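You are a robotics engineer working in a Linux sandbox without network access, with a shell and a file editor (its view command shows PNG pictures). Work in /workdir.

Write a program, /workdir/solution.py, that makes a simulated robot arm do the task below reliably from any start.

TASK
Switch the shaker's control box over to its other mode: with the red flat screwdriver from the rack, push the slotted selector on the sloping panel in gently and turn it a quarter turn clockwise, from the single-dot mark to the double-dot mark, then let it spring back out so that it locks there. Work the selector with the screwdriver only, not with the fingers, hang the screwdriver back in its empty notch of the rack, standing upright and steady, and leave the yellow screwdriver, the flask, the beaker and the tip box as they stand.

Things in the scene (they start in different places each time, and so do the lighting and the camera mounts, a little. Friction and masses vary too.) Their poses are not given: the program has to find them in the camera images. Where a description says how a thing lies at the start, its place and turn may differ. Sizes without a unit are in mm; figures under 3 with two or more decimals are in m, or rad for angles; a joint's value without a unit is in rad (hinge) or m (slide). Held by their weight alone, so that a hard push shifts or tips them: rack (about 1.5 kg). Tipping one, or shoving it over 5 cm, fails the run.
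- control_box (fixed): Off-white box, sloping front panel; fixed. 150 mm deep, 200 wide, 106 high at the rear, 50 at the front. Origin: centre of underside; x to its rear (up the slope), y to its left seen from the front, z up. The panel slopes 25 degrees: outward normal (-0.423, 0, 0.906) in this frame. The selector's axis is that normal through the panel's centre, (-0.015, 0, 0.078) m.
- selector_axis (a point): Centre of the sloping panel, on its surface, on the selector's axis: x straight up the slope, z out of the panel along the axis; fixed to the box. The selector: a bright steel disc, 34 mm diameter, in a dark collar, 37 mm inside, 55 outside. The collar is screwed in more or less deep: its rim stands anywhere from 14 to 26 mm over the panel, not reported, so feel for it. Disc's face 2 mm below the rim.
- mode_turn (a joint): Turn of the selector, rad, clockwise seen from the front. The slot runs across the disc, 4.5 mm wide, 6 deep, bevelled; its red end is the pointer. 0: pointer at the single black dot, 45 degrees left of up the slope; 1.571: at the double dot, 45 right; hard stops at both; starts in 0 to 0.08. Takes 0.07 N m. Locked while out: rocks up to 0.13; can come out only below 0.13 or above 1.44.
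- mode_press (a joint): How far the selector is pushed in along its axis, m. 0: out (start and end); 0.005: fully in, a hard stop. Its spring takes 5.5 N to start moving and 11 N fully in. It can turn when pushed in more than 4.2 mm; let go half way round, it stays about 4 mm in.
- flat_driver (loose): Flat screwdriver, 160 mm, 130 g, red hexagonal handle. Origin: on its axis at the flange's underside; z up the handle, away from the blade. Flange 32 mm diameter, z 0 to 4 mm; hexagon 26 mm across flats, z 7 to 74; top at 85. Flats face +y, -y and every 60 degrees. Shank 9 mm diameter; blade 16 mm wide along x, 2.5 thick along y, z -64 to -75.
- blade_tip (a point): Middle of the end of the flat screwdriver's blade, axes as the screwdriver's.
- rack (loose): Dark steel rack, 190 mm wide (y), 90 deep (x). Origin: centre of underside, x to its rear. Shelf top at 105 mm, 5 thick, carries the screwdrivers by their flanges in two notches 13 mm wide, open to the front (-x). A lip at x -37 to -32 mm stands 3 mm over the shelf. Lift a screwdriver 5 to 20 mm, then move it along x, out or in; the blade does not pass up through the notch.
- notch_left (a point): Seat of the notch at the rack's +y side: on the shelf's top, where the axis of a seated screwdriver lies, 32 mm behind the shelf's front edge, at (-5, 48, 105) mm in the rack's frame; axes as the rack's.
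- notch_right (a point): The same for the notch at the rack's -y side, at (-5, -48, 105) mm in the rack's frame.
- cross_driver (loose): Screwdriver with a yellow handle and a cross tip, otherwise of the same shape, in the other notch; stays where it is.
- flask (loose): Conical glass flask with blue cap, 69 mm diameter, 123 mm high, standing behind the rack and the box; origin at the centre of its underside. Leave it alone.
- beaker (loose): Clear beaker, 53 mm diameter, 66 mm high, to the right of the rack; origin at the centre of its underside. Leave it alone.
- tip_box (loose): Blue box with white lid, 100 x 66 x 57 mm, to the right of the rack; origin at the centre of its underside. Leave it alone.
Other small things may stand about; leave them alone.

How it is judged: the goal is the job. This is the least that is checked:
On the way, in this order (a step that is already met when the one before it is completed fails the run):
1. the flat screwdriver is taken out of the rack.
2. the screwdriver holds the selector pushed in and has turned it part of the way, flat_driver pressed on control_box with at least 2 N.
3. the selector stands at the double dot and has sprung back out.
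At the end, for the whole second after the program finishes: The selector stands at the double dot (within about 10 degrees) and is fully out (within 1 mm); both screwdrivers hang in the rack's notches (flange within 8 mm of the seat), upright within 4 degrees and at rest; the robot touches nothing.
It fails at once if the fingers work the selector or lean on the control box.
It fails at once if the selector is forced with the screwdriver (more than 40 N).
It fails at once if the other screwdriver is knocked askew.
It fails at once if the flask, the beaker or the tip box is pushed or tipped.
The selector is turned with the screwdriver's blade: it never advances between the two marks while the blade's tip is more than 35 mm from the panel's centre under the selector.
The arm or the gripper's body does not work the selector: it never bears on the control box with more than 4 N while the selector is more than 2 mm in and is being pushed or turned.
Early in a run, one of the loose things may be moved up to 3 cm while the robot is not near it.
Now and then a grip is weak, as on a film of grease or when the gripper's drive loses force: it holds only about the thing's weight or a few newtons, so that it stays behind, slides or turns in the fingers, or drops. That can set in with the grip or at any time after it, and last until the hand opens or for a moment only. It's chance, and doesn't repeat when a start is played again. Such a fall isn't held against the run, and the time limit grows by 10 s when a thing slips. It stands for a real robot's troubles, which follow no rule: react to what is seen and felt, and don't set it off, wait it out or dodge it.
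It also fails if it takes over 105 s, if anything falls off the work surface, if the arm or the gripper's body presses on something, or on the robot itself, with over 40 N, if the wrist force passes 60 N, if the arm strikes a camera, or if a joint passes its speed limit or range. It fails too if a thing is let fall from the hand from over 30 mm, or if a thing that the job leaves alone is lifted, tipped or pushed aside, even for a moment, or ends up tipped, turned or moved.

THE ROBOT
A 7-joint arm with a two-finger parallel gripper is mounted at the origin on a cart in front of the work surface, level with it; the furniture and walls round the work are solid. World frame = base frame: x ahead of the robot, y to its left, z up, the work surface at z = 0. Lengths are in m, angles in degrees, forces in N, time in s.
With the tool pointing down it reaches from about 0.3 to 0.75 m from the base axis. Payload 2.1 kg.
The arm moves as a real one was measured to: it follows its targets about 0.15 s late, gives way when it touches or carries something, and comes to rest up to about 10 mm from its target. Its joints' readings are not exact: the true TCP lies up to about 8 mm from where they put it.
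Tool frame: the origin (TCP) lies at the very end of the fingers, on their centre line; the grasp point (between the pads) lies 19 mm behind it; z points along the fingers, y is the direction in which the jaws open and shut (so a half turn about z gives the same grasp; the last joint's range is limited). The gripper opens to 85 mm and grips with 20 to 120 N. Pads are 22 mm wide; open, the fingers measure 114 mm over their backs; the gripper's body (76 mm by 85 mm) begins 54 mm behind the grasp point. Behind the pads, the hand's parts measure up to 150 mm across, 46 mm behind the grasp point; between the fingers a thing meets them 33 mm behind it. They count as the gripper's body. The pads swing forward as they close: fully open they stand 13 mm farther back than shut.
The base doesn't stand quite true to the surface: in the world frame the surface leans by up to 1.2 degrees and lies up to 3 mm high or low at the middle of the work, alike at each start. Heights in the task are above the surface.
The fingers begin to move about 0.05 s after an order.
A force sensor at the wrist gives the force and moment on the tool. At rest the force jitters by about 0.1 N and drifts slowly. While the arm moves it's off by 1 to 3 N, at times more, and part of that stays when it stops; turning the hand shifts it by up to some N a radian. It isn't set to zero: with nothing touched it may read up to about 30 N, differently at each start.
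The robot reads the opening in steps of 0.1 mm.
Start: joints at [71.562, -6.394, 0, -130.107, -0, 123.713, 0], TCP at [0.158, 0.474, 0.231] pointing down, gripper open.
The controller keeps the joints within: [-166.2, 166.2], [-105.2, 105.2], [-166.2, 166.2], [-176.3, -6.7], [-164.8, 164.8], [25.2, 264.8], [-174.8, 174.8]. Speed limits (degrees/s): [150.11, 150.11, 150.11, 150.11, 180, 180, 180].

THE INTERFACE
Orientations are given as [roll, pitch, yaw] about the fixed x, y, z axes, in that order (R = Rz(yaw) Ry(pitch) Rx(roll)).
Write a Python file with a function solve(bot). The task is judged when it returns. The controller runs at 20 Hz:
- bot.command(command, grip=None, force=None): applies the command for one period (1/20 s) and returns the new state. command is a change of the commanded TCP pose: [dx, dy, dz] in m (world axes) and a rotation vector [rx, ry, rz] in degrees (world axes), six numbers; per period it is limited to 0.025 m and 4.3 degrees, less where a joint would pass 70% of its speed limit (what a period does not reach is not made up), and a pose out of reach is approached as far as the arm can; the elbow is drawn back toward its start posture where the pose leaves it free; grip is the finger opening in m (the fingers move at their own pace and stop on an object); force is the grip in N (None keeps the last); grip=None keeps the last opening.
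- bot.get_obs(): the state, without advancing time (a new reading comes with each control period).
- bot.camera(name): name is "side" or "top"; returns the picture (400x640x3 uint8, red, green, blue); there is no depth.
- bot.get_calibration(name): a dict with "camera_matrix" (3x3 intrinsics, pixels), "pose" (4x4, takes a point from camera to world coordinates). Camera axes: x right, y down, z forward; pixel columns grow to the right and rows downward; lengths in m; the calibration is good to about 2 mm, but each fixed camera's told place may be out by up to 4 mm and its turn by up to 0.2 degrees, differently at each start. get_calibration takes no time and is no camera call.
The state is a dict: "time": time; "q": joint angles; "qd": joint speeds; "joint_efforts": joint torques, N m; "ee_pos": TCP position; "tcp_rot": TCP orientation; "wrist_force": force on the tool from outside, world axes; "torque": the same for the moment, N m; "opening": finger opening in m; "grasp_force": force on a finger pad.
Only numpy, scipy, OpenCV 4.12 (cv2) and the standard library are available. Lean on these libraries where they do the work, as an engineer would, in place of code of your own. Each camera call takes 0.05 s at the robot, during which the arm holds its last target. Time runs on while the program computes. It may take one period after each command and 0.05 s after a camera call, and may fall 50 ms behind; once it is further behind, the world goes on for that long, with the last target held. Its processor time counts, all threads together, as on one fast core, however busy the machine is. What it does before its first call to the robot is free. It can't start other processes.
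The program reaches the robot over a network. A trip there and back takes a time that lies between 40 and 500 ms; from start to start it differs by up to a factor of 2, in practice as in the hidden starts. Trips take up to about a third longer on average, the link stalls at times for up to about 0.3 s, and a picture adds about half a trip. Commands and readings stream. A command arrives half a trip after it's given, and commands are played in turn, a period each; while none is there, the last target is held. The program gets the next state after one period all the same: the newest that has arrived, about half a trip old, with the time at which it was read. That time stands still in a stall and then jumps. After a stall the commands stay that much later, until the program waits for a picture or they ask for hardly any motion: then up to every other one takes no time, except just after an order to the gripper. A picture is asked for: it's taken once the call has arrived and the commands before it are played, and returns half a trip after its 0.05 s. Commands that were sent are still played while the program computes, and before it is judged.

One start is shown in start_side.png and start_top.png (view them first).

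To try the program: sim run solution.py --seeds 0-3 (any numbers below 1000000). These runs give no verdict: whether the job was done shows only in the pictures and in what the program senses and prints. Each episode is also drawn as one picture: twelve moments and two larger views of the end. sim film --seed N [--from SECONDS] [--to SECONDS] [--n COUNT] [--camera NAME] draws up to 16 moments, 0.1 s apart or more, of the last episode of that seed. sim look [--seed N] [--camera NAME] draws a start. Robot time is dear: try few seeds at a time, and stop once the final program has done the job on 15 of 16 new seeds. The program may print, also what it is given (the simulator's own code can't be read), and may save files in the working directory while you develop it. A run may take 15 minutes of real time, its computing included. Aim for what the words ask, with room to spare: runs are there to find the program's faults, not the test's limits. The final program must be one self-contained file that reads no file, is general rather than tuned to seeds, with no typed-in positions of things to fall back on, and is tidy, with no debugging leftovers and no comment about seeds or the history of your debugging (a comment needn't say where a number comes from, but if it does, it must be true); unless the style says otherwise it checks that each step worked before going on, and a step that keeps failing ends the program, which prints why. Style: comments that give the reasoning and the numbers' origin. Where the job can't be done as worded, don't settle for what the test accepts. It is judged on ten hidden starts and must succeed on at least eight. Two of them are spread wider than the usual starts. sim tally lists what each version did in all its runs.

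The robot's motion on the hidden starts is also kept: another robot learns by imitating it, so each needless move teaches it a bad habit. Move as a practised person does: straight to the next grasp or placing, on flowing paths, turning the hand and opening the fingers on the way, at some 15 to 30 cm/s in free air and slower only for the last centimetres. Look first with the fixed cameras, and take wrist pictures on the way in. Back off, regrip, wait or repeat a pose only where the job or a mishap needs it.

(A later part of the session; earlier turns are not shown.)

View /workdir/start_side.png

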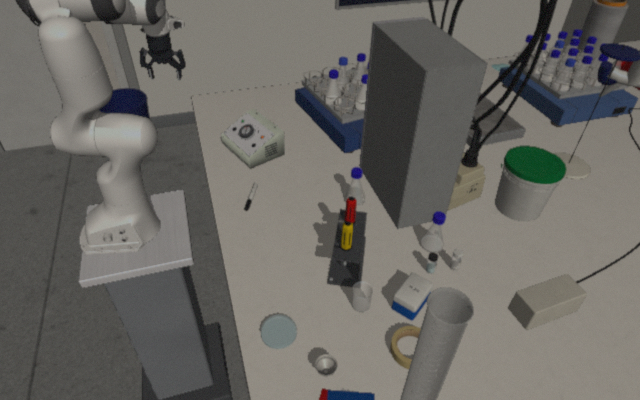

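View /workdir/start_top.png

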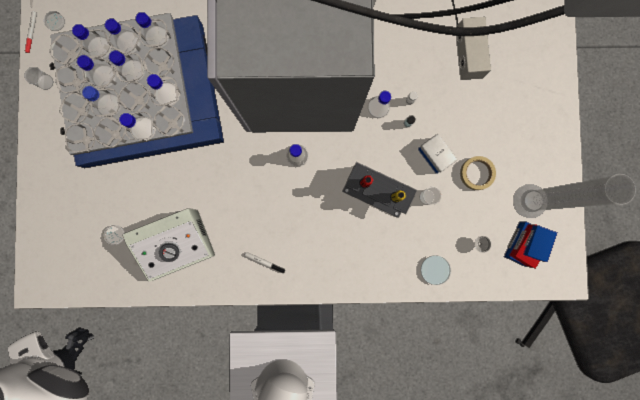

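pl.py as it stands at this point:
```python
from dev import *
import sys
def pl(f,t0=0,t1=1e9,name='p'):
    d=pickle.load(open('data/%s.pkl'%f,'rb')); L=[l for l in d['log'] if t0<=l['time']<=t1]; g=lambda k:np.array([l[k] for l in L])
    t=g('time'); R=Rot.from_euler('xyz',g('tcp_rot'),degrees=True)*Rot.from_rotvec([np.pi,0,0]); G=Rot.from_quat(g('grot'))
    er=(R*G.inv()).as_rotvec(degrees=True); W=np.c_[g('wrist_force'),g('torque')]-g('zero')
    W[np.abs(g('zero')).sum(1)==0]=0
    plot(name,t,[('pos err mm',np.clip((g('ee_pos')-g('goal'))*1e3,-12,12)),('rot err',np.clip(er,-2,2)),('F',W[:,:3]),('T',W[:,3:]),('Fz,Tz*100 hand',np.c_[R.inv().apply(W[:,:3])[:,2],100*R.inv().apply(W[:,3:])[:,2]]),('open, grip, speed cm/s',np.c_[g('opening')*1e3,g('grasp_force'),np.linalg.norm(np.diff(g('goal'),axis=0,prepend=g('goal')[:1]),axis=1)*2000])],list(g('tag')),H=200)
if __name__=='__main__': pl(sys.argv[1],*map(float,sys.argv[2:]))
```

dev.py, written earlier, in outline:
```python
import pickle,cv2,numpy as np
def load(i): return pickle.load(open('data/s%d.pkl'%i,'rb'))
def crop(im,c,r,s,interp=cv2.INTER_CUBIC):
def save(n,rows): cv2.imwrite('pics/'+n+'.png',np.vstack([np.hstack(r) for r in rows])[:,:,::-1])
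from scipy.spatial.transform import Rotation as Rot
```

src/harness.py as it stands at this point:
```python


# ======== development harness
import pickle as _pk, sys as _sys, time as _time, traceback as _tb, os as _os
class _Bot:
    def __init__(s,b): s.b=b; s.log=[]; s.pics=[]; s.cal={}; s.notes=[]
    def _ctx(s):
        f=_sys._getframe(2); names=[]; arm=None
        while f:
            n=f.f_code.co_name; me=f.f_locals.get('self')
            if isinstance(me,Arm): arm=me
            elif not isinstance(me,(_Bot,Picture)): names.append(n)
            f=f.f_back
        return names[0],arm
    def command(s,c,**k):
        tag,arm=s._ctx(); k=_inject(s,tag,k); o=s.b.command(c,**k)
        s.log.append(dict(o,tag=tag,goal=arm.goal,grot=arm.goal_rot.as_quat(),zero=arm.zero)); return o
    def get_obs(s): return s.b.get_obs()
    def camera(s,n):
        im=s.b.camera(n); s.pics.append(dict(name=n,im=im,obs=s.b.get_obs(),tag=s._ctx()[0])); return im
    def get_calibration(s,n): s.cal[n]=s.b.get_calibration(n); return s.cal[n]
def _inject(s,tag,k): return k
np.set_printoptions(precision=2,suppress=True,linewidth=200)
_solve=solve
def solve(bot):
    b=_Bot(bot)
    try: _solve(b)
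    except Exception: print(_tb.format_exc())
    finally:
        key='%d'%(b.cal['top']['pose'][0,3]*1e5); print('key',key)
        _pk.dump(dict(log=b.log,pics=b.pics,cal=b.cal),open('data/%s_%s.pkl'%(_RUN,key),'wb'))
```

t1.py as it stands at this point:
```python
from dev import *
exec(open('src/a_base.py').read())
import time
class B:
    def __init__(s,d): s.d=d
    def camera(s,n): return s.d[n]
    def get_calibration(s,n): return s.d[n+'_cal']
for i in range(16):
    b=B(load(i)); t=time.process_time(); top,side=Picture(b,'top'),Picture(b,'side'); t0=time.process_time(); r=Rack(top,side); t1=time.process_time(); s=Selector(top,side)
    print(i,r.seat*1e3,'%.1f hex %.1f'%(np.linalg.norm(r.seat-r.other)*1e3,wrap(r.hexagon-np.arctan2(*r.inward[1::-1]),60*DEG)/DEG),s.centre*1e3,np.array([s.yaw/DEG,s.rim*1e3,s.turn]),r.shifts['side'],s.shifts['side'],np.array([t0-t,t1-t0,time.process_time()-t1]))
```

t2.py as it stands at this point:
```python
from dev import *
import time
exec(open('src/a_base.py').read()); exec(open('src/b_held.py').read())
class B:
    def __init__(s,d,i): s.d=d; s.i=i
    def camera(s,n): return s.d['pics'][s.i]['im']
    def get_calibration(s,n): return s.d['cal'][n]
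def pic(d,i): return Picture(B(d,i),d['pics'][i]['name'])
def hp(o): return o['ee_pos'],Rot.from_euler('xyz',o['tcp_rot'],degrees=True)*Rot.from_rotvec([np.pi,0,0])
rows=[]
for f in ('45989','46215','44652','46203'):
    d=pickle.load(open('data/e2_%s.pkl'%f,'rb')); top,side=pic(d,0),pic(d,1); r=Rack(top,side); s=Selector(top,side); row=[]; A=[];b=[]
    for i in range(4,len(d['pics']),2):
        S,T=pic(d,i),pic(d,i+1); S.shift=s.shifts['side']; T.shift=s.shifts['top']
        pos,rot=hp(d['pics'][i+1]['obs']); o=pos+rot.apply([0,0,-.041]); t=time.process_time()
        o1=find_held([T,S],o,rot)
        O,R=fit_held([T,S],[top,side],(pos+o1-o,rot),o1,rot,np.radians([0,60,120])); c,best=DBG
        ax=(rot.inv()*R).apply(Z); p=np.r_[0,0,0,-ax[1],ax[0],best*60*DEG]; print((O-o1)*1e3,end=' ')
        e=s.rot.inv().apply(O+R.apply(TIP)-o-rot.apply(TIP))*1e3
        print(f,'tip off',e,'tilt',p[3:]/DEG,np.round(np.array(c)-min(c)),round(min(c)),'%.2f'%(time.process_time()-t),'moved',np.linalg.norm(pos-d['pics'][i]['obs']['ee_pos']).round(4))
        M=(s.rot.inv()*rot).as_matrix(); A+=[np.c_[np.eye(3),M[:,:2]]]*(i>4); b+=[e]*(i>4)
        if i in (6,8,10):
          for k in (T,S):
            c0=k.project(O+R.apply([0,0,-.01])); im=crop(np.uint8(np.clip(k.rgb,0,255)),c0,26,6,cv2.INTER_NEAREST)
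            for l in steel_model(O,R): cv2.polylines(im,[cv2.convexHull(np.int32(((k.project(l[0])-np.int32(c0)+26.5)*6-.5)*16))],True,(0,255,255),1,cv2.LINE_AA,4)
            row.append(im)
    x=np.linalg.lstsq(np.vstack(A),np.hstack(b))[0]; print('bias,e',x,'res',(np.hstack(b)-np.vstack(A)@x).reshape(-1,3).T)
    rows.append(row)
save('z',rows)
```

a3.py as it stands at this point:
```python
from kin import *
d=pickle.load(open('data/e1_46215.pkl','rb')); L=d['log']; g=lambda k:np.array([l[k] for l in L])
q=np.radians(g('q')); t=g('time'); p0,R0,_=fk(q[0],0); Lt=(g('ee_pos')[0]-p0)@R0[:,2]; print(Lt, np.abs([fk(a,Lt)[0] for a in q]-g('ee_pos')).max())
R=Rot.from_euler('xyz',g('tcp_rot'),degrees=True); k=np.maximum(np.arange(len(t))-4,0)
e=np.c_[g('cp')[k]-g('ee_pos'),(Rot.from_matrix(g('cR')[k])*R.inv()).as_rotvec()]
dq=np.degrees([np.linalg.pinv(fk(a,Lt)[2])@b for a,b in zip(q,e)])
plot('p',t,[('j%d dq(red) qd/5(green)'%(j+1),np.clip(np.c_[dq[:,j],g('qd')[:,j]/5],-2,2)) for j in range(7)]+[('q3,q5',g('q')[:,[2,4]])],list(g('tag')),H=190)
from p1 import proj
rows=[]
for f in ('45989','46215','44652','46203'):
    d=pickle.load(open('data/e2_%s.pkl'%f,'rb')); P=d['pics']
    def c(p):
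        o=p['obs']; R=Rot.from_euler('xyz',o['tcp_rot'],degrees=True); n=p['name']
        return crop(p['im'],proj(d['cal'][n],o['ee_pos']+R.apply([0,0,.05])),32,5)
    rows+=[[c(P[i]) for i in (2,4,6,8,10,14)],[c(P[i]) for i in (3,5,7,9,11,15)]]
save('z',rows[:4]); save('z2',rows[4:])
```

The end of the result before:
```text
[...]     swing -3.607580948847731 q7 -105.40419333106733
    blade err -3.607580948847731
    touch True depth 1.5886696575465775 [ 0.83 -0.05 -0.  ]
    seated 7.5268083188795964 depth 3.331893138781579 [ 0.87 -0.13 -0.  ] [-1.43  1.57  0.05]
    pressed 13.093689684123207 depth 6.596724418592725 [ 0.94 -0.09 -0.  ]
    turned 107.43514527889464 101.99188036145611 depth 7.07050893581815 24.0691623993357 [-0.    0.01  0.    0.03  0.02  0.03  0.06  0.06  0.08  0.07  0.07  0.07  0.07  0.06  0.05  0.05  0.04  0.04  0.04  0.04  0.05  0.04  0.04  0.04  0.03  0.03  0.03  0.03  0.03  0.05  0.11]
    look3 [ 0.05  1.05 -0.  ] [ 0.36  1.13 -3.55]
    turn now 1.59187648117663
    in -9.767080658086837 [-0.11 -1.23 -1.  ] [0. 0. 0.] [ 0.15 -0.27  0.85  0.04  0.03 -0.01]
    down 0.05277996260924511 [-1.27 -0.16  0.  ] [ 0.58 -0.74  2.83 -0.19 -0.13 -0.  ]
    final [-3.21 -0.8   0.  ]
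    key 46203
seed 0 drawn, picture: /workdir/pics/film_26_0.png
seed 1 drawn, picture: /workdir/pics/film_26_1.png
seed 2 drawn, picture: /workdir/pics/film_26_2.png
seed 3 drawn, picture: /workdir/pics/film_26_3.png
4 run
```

```bash
cd /workdir; python3 - <<'E'
import re
s=open('src/harness.py').read()
s=s.replace("elif not isinstance(me,(_Bot,Picture)): names.append(n)","elif not isinstance(me,(_Bot,Picture)) and n not in ('look','twist','see_held'): names.append(n)")
open('src/harness.py','w').write(s)
from pl import *
pl('r1_45989',name='p'); pl('r1_46203',name='p2')
E
```

View /workdir/pics/p.png

View /workdir/pics/p2.png

View /workdir/pics/film_26_0.png

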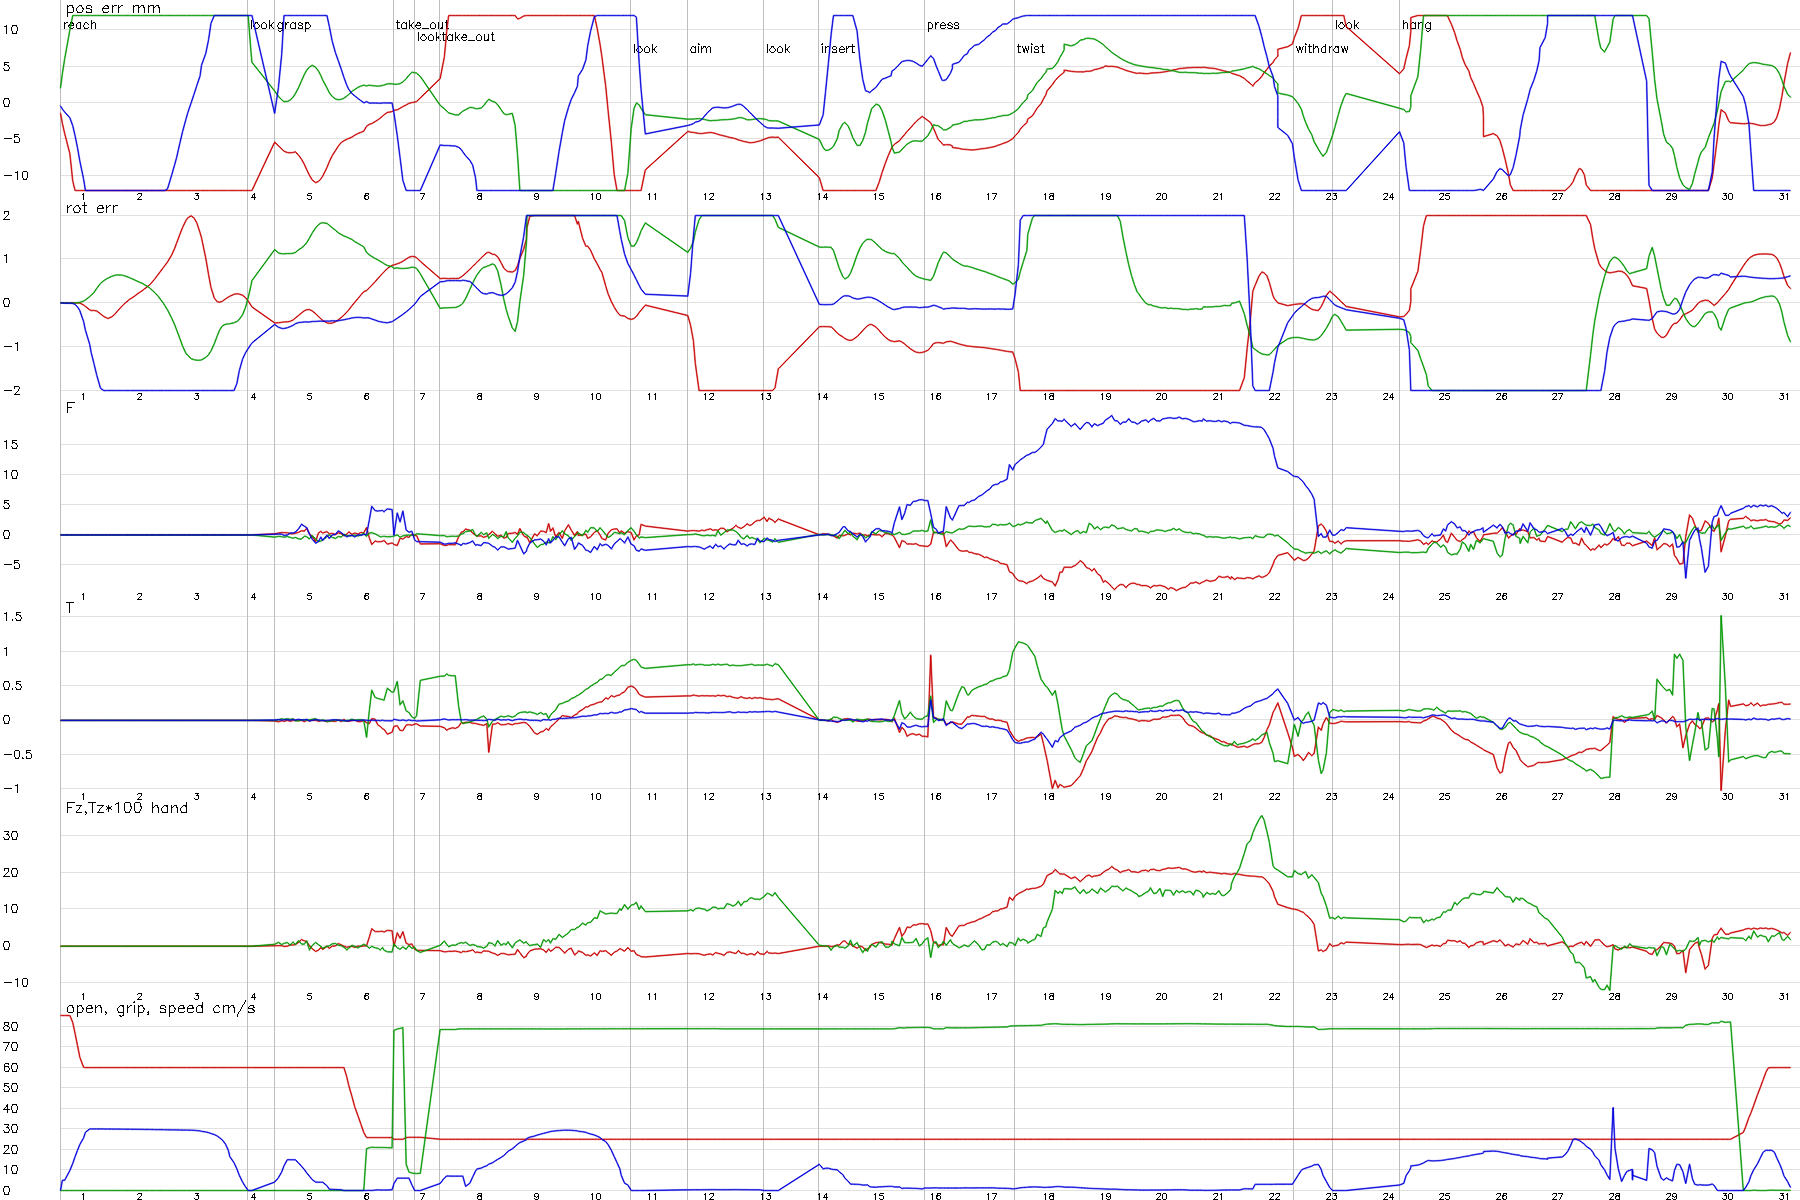

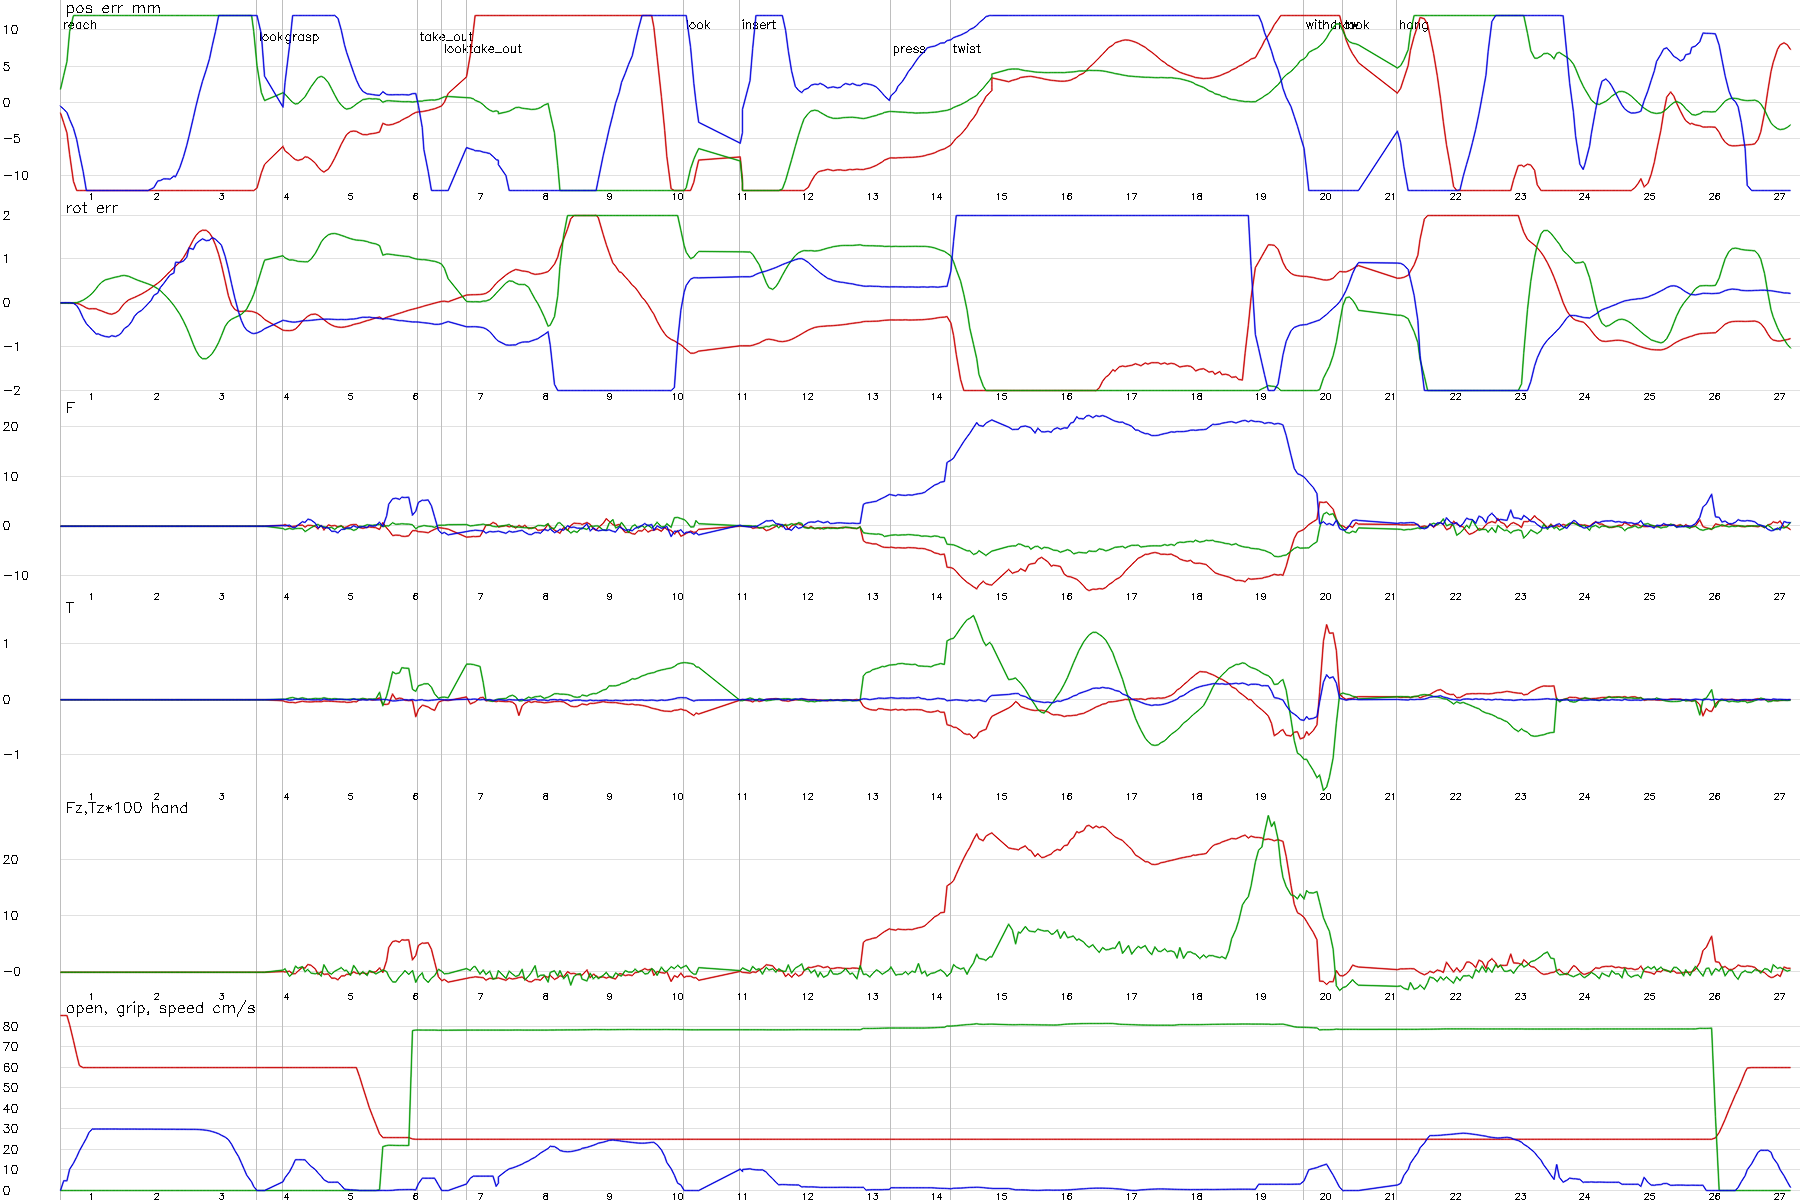

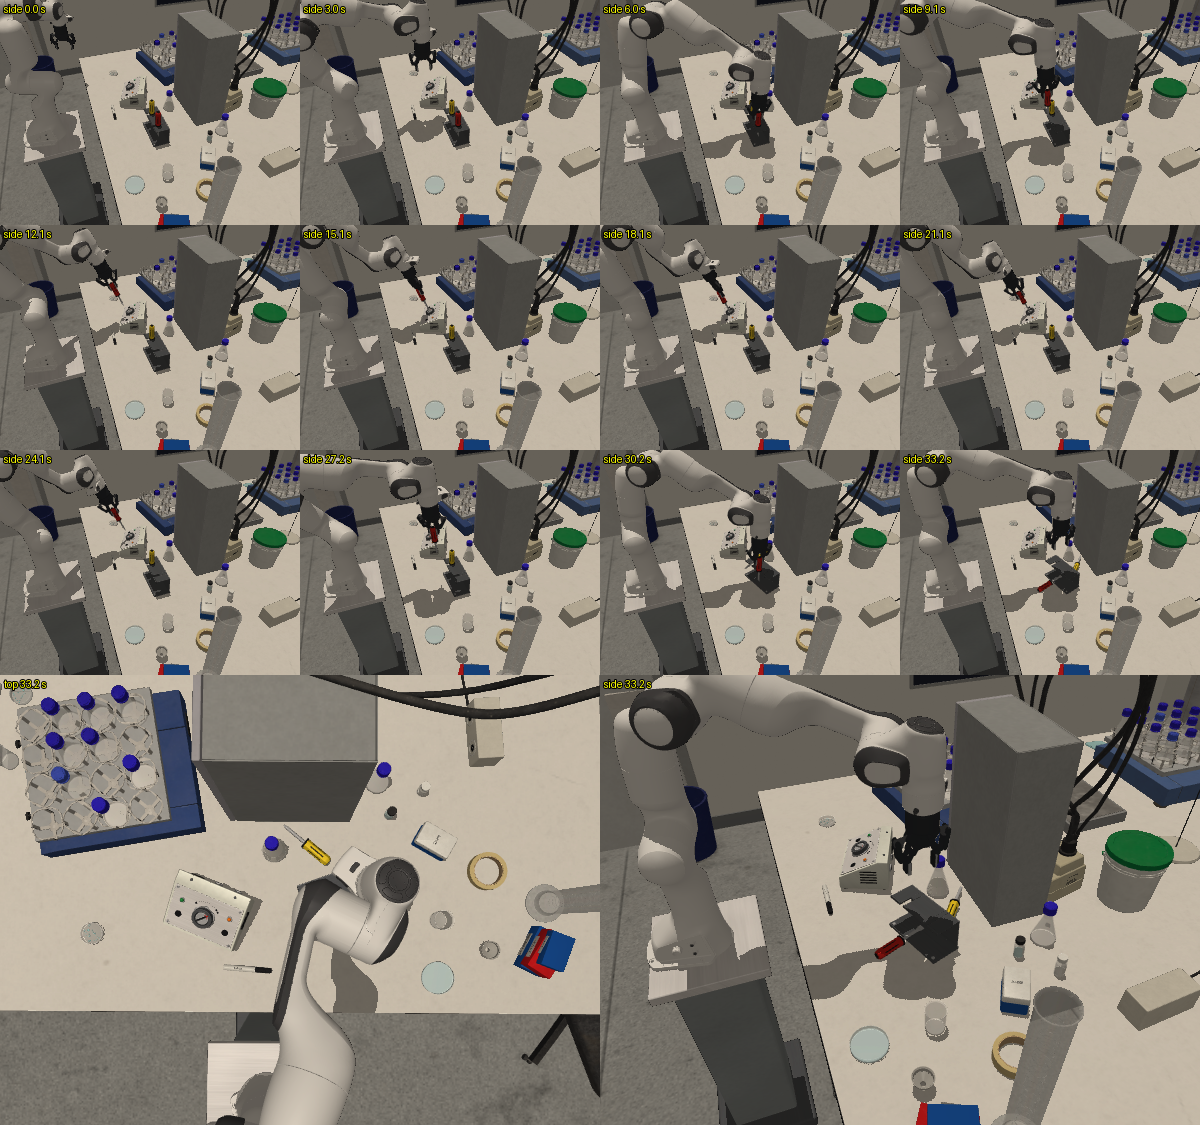

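```bash
cd /workdir; cat > t4.py <<'E'
from dev import *
import glob
exec(open('src/a_base.py').read()); exec(open('src/b_held.py').read())
class B:
    def __init__(s,d,i): s.d=d; s.i=i
    def camera(s,n): return s.d['pics'][s.i]['im']
    def get_calibration(s,n): return s.d['cal'][n]
def pic(d,i): return Picture(B(d,i),d['pics'][i]['name'])
def hp(o): return o['ee_pos'],Rot.from_euler('xyz',o['tcp_rot'],degrees=True)*Rot.from_rotvec([np.pi,0,0])
acc=[];acc2=[]
for f,sp in (('45989',0),('46215',120),('44652',60),('46203',120)):
    d=pickle.load(open('data/e2_%s.pkl'%f,'rb')); top,side=pic(d,0),pic(d,1); r=Rack(top,side); s=Selector(top,side)
    t=[p['obs']['time'] for p in d['pics']]; print(np.array(t[1::2])-t[::2])
    for i in (6,12,14):
        S,T=pic(d,i),pic(d,i+1); S.shift=s.shifts['side']; T.shift=s.shifts['top']
        pos,rot=hp(d['pics'][i+1]['obs']); o=pos+rot.apply([0,0,-.041]); o1=find_held([T,S],o,rot)
        O,R=fit_held([T,S],[top,side],(pos+o1-o,rot),o1,rot,[sp*DEG])
        ax=R.apply(Z); lat=np.cross(ax,S.eye-O); lat/=np.linalg.norm(lat)
        zz=np.arange(-.09,.095,.0002); ll=np.arange(-.03,.03,.0002)
        uv=S.project(O+zz[None,:,None]*ax+ll[:,None,None]*lat).astype(np.float32)
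        im=cv2.remap(S.rgb,uv[...,0],uv[...,1],cv2.INTER_CUBIC); 
        if i==6 or i==12:
            v=np.uint8(np.clip(im*1.3,0,255)).copy(); e=(S.eye-O)/np.linalg.norm(S.eye-O); up=np.cross(lat,ax); k=-(e@ax)/(e@up)
            for L in steel_model(np.zeros(3),Rot.identity()):
                for sh in L:
                    P=R.apply(sh); cv2.polylines(v,[cv2.convexHull(np.int32(np.c_[(P@ax+k*(P@up)+.09)/.0002,(P@lat+.03)/.0002]))],True,(0,255,255),1)
            acc.append(v)
save('z',[acc[2*i:2*i+2] for i in range(4)])
E
OMP_NUM_THREADS=1 python3 t4.py
```

View /workdir/pics/z.png

```text
[0.32 4.04 0.31 0.3  0.3  0.27 0.37 0.4 ]
[0.31 4.06 0.36 0.36 0.3  0.35 0.34 0.34]
[0.28 4.12 0.28 0.29 0.32 0.41 0.31 0.26]
[0.22 3.05 0.21 0.26 0.19 0.2  0.21 0.22]
```

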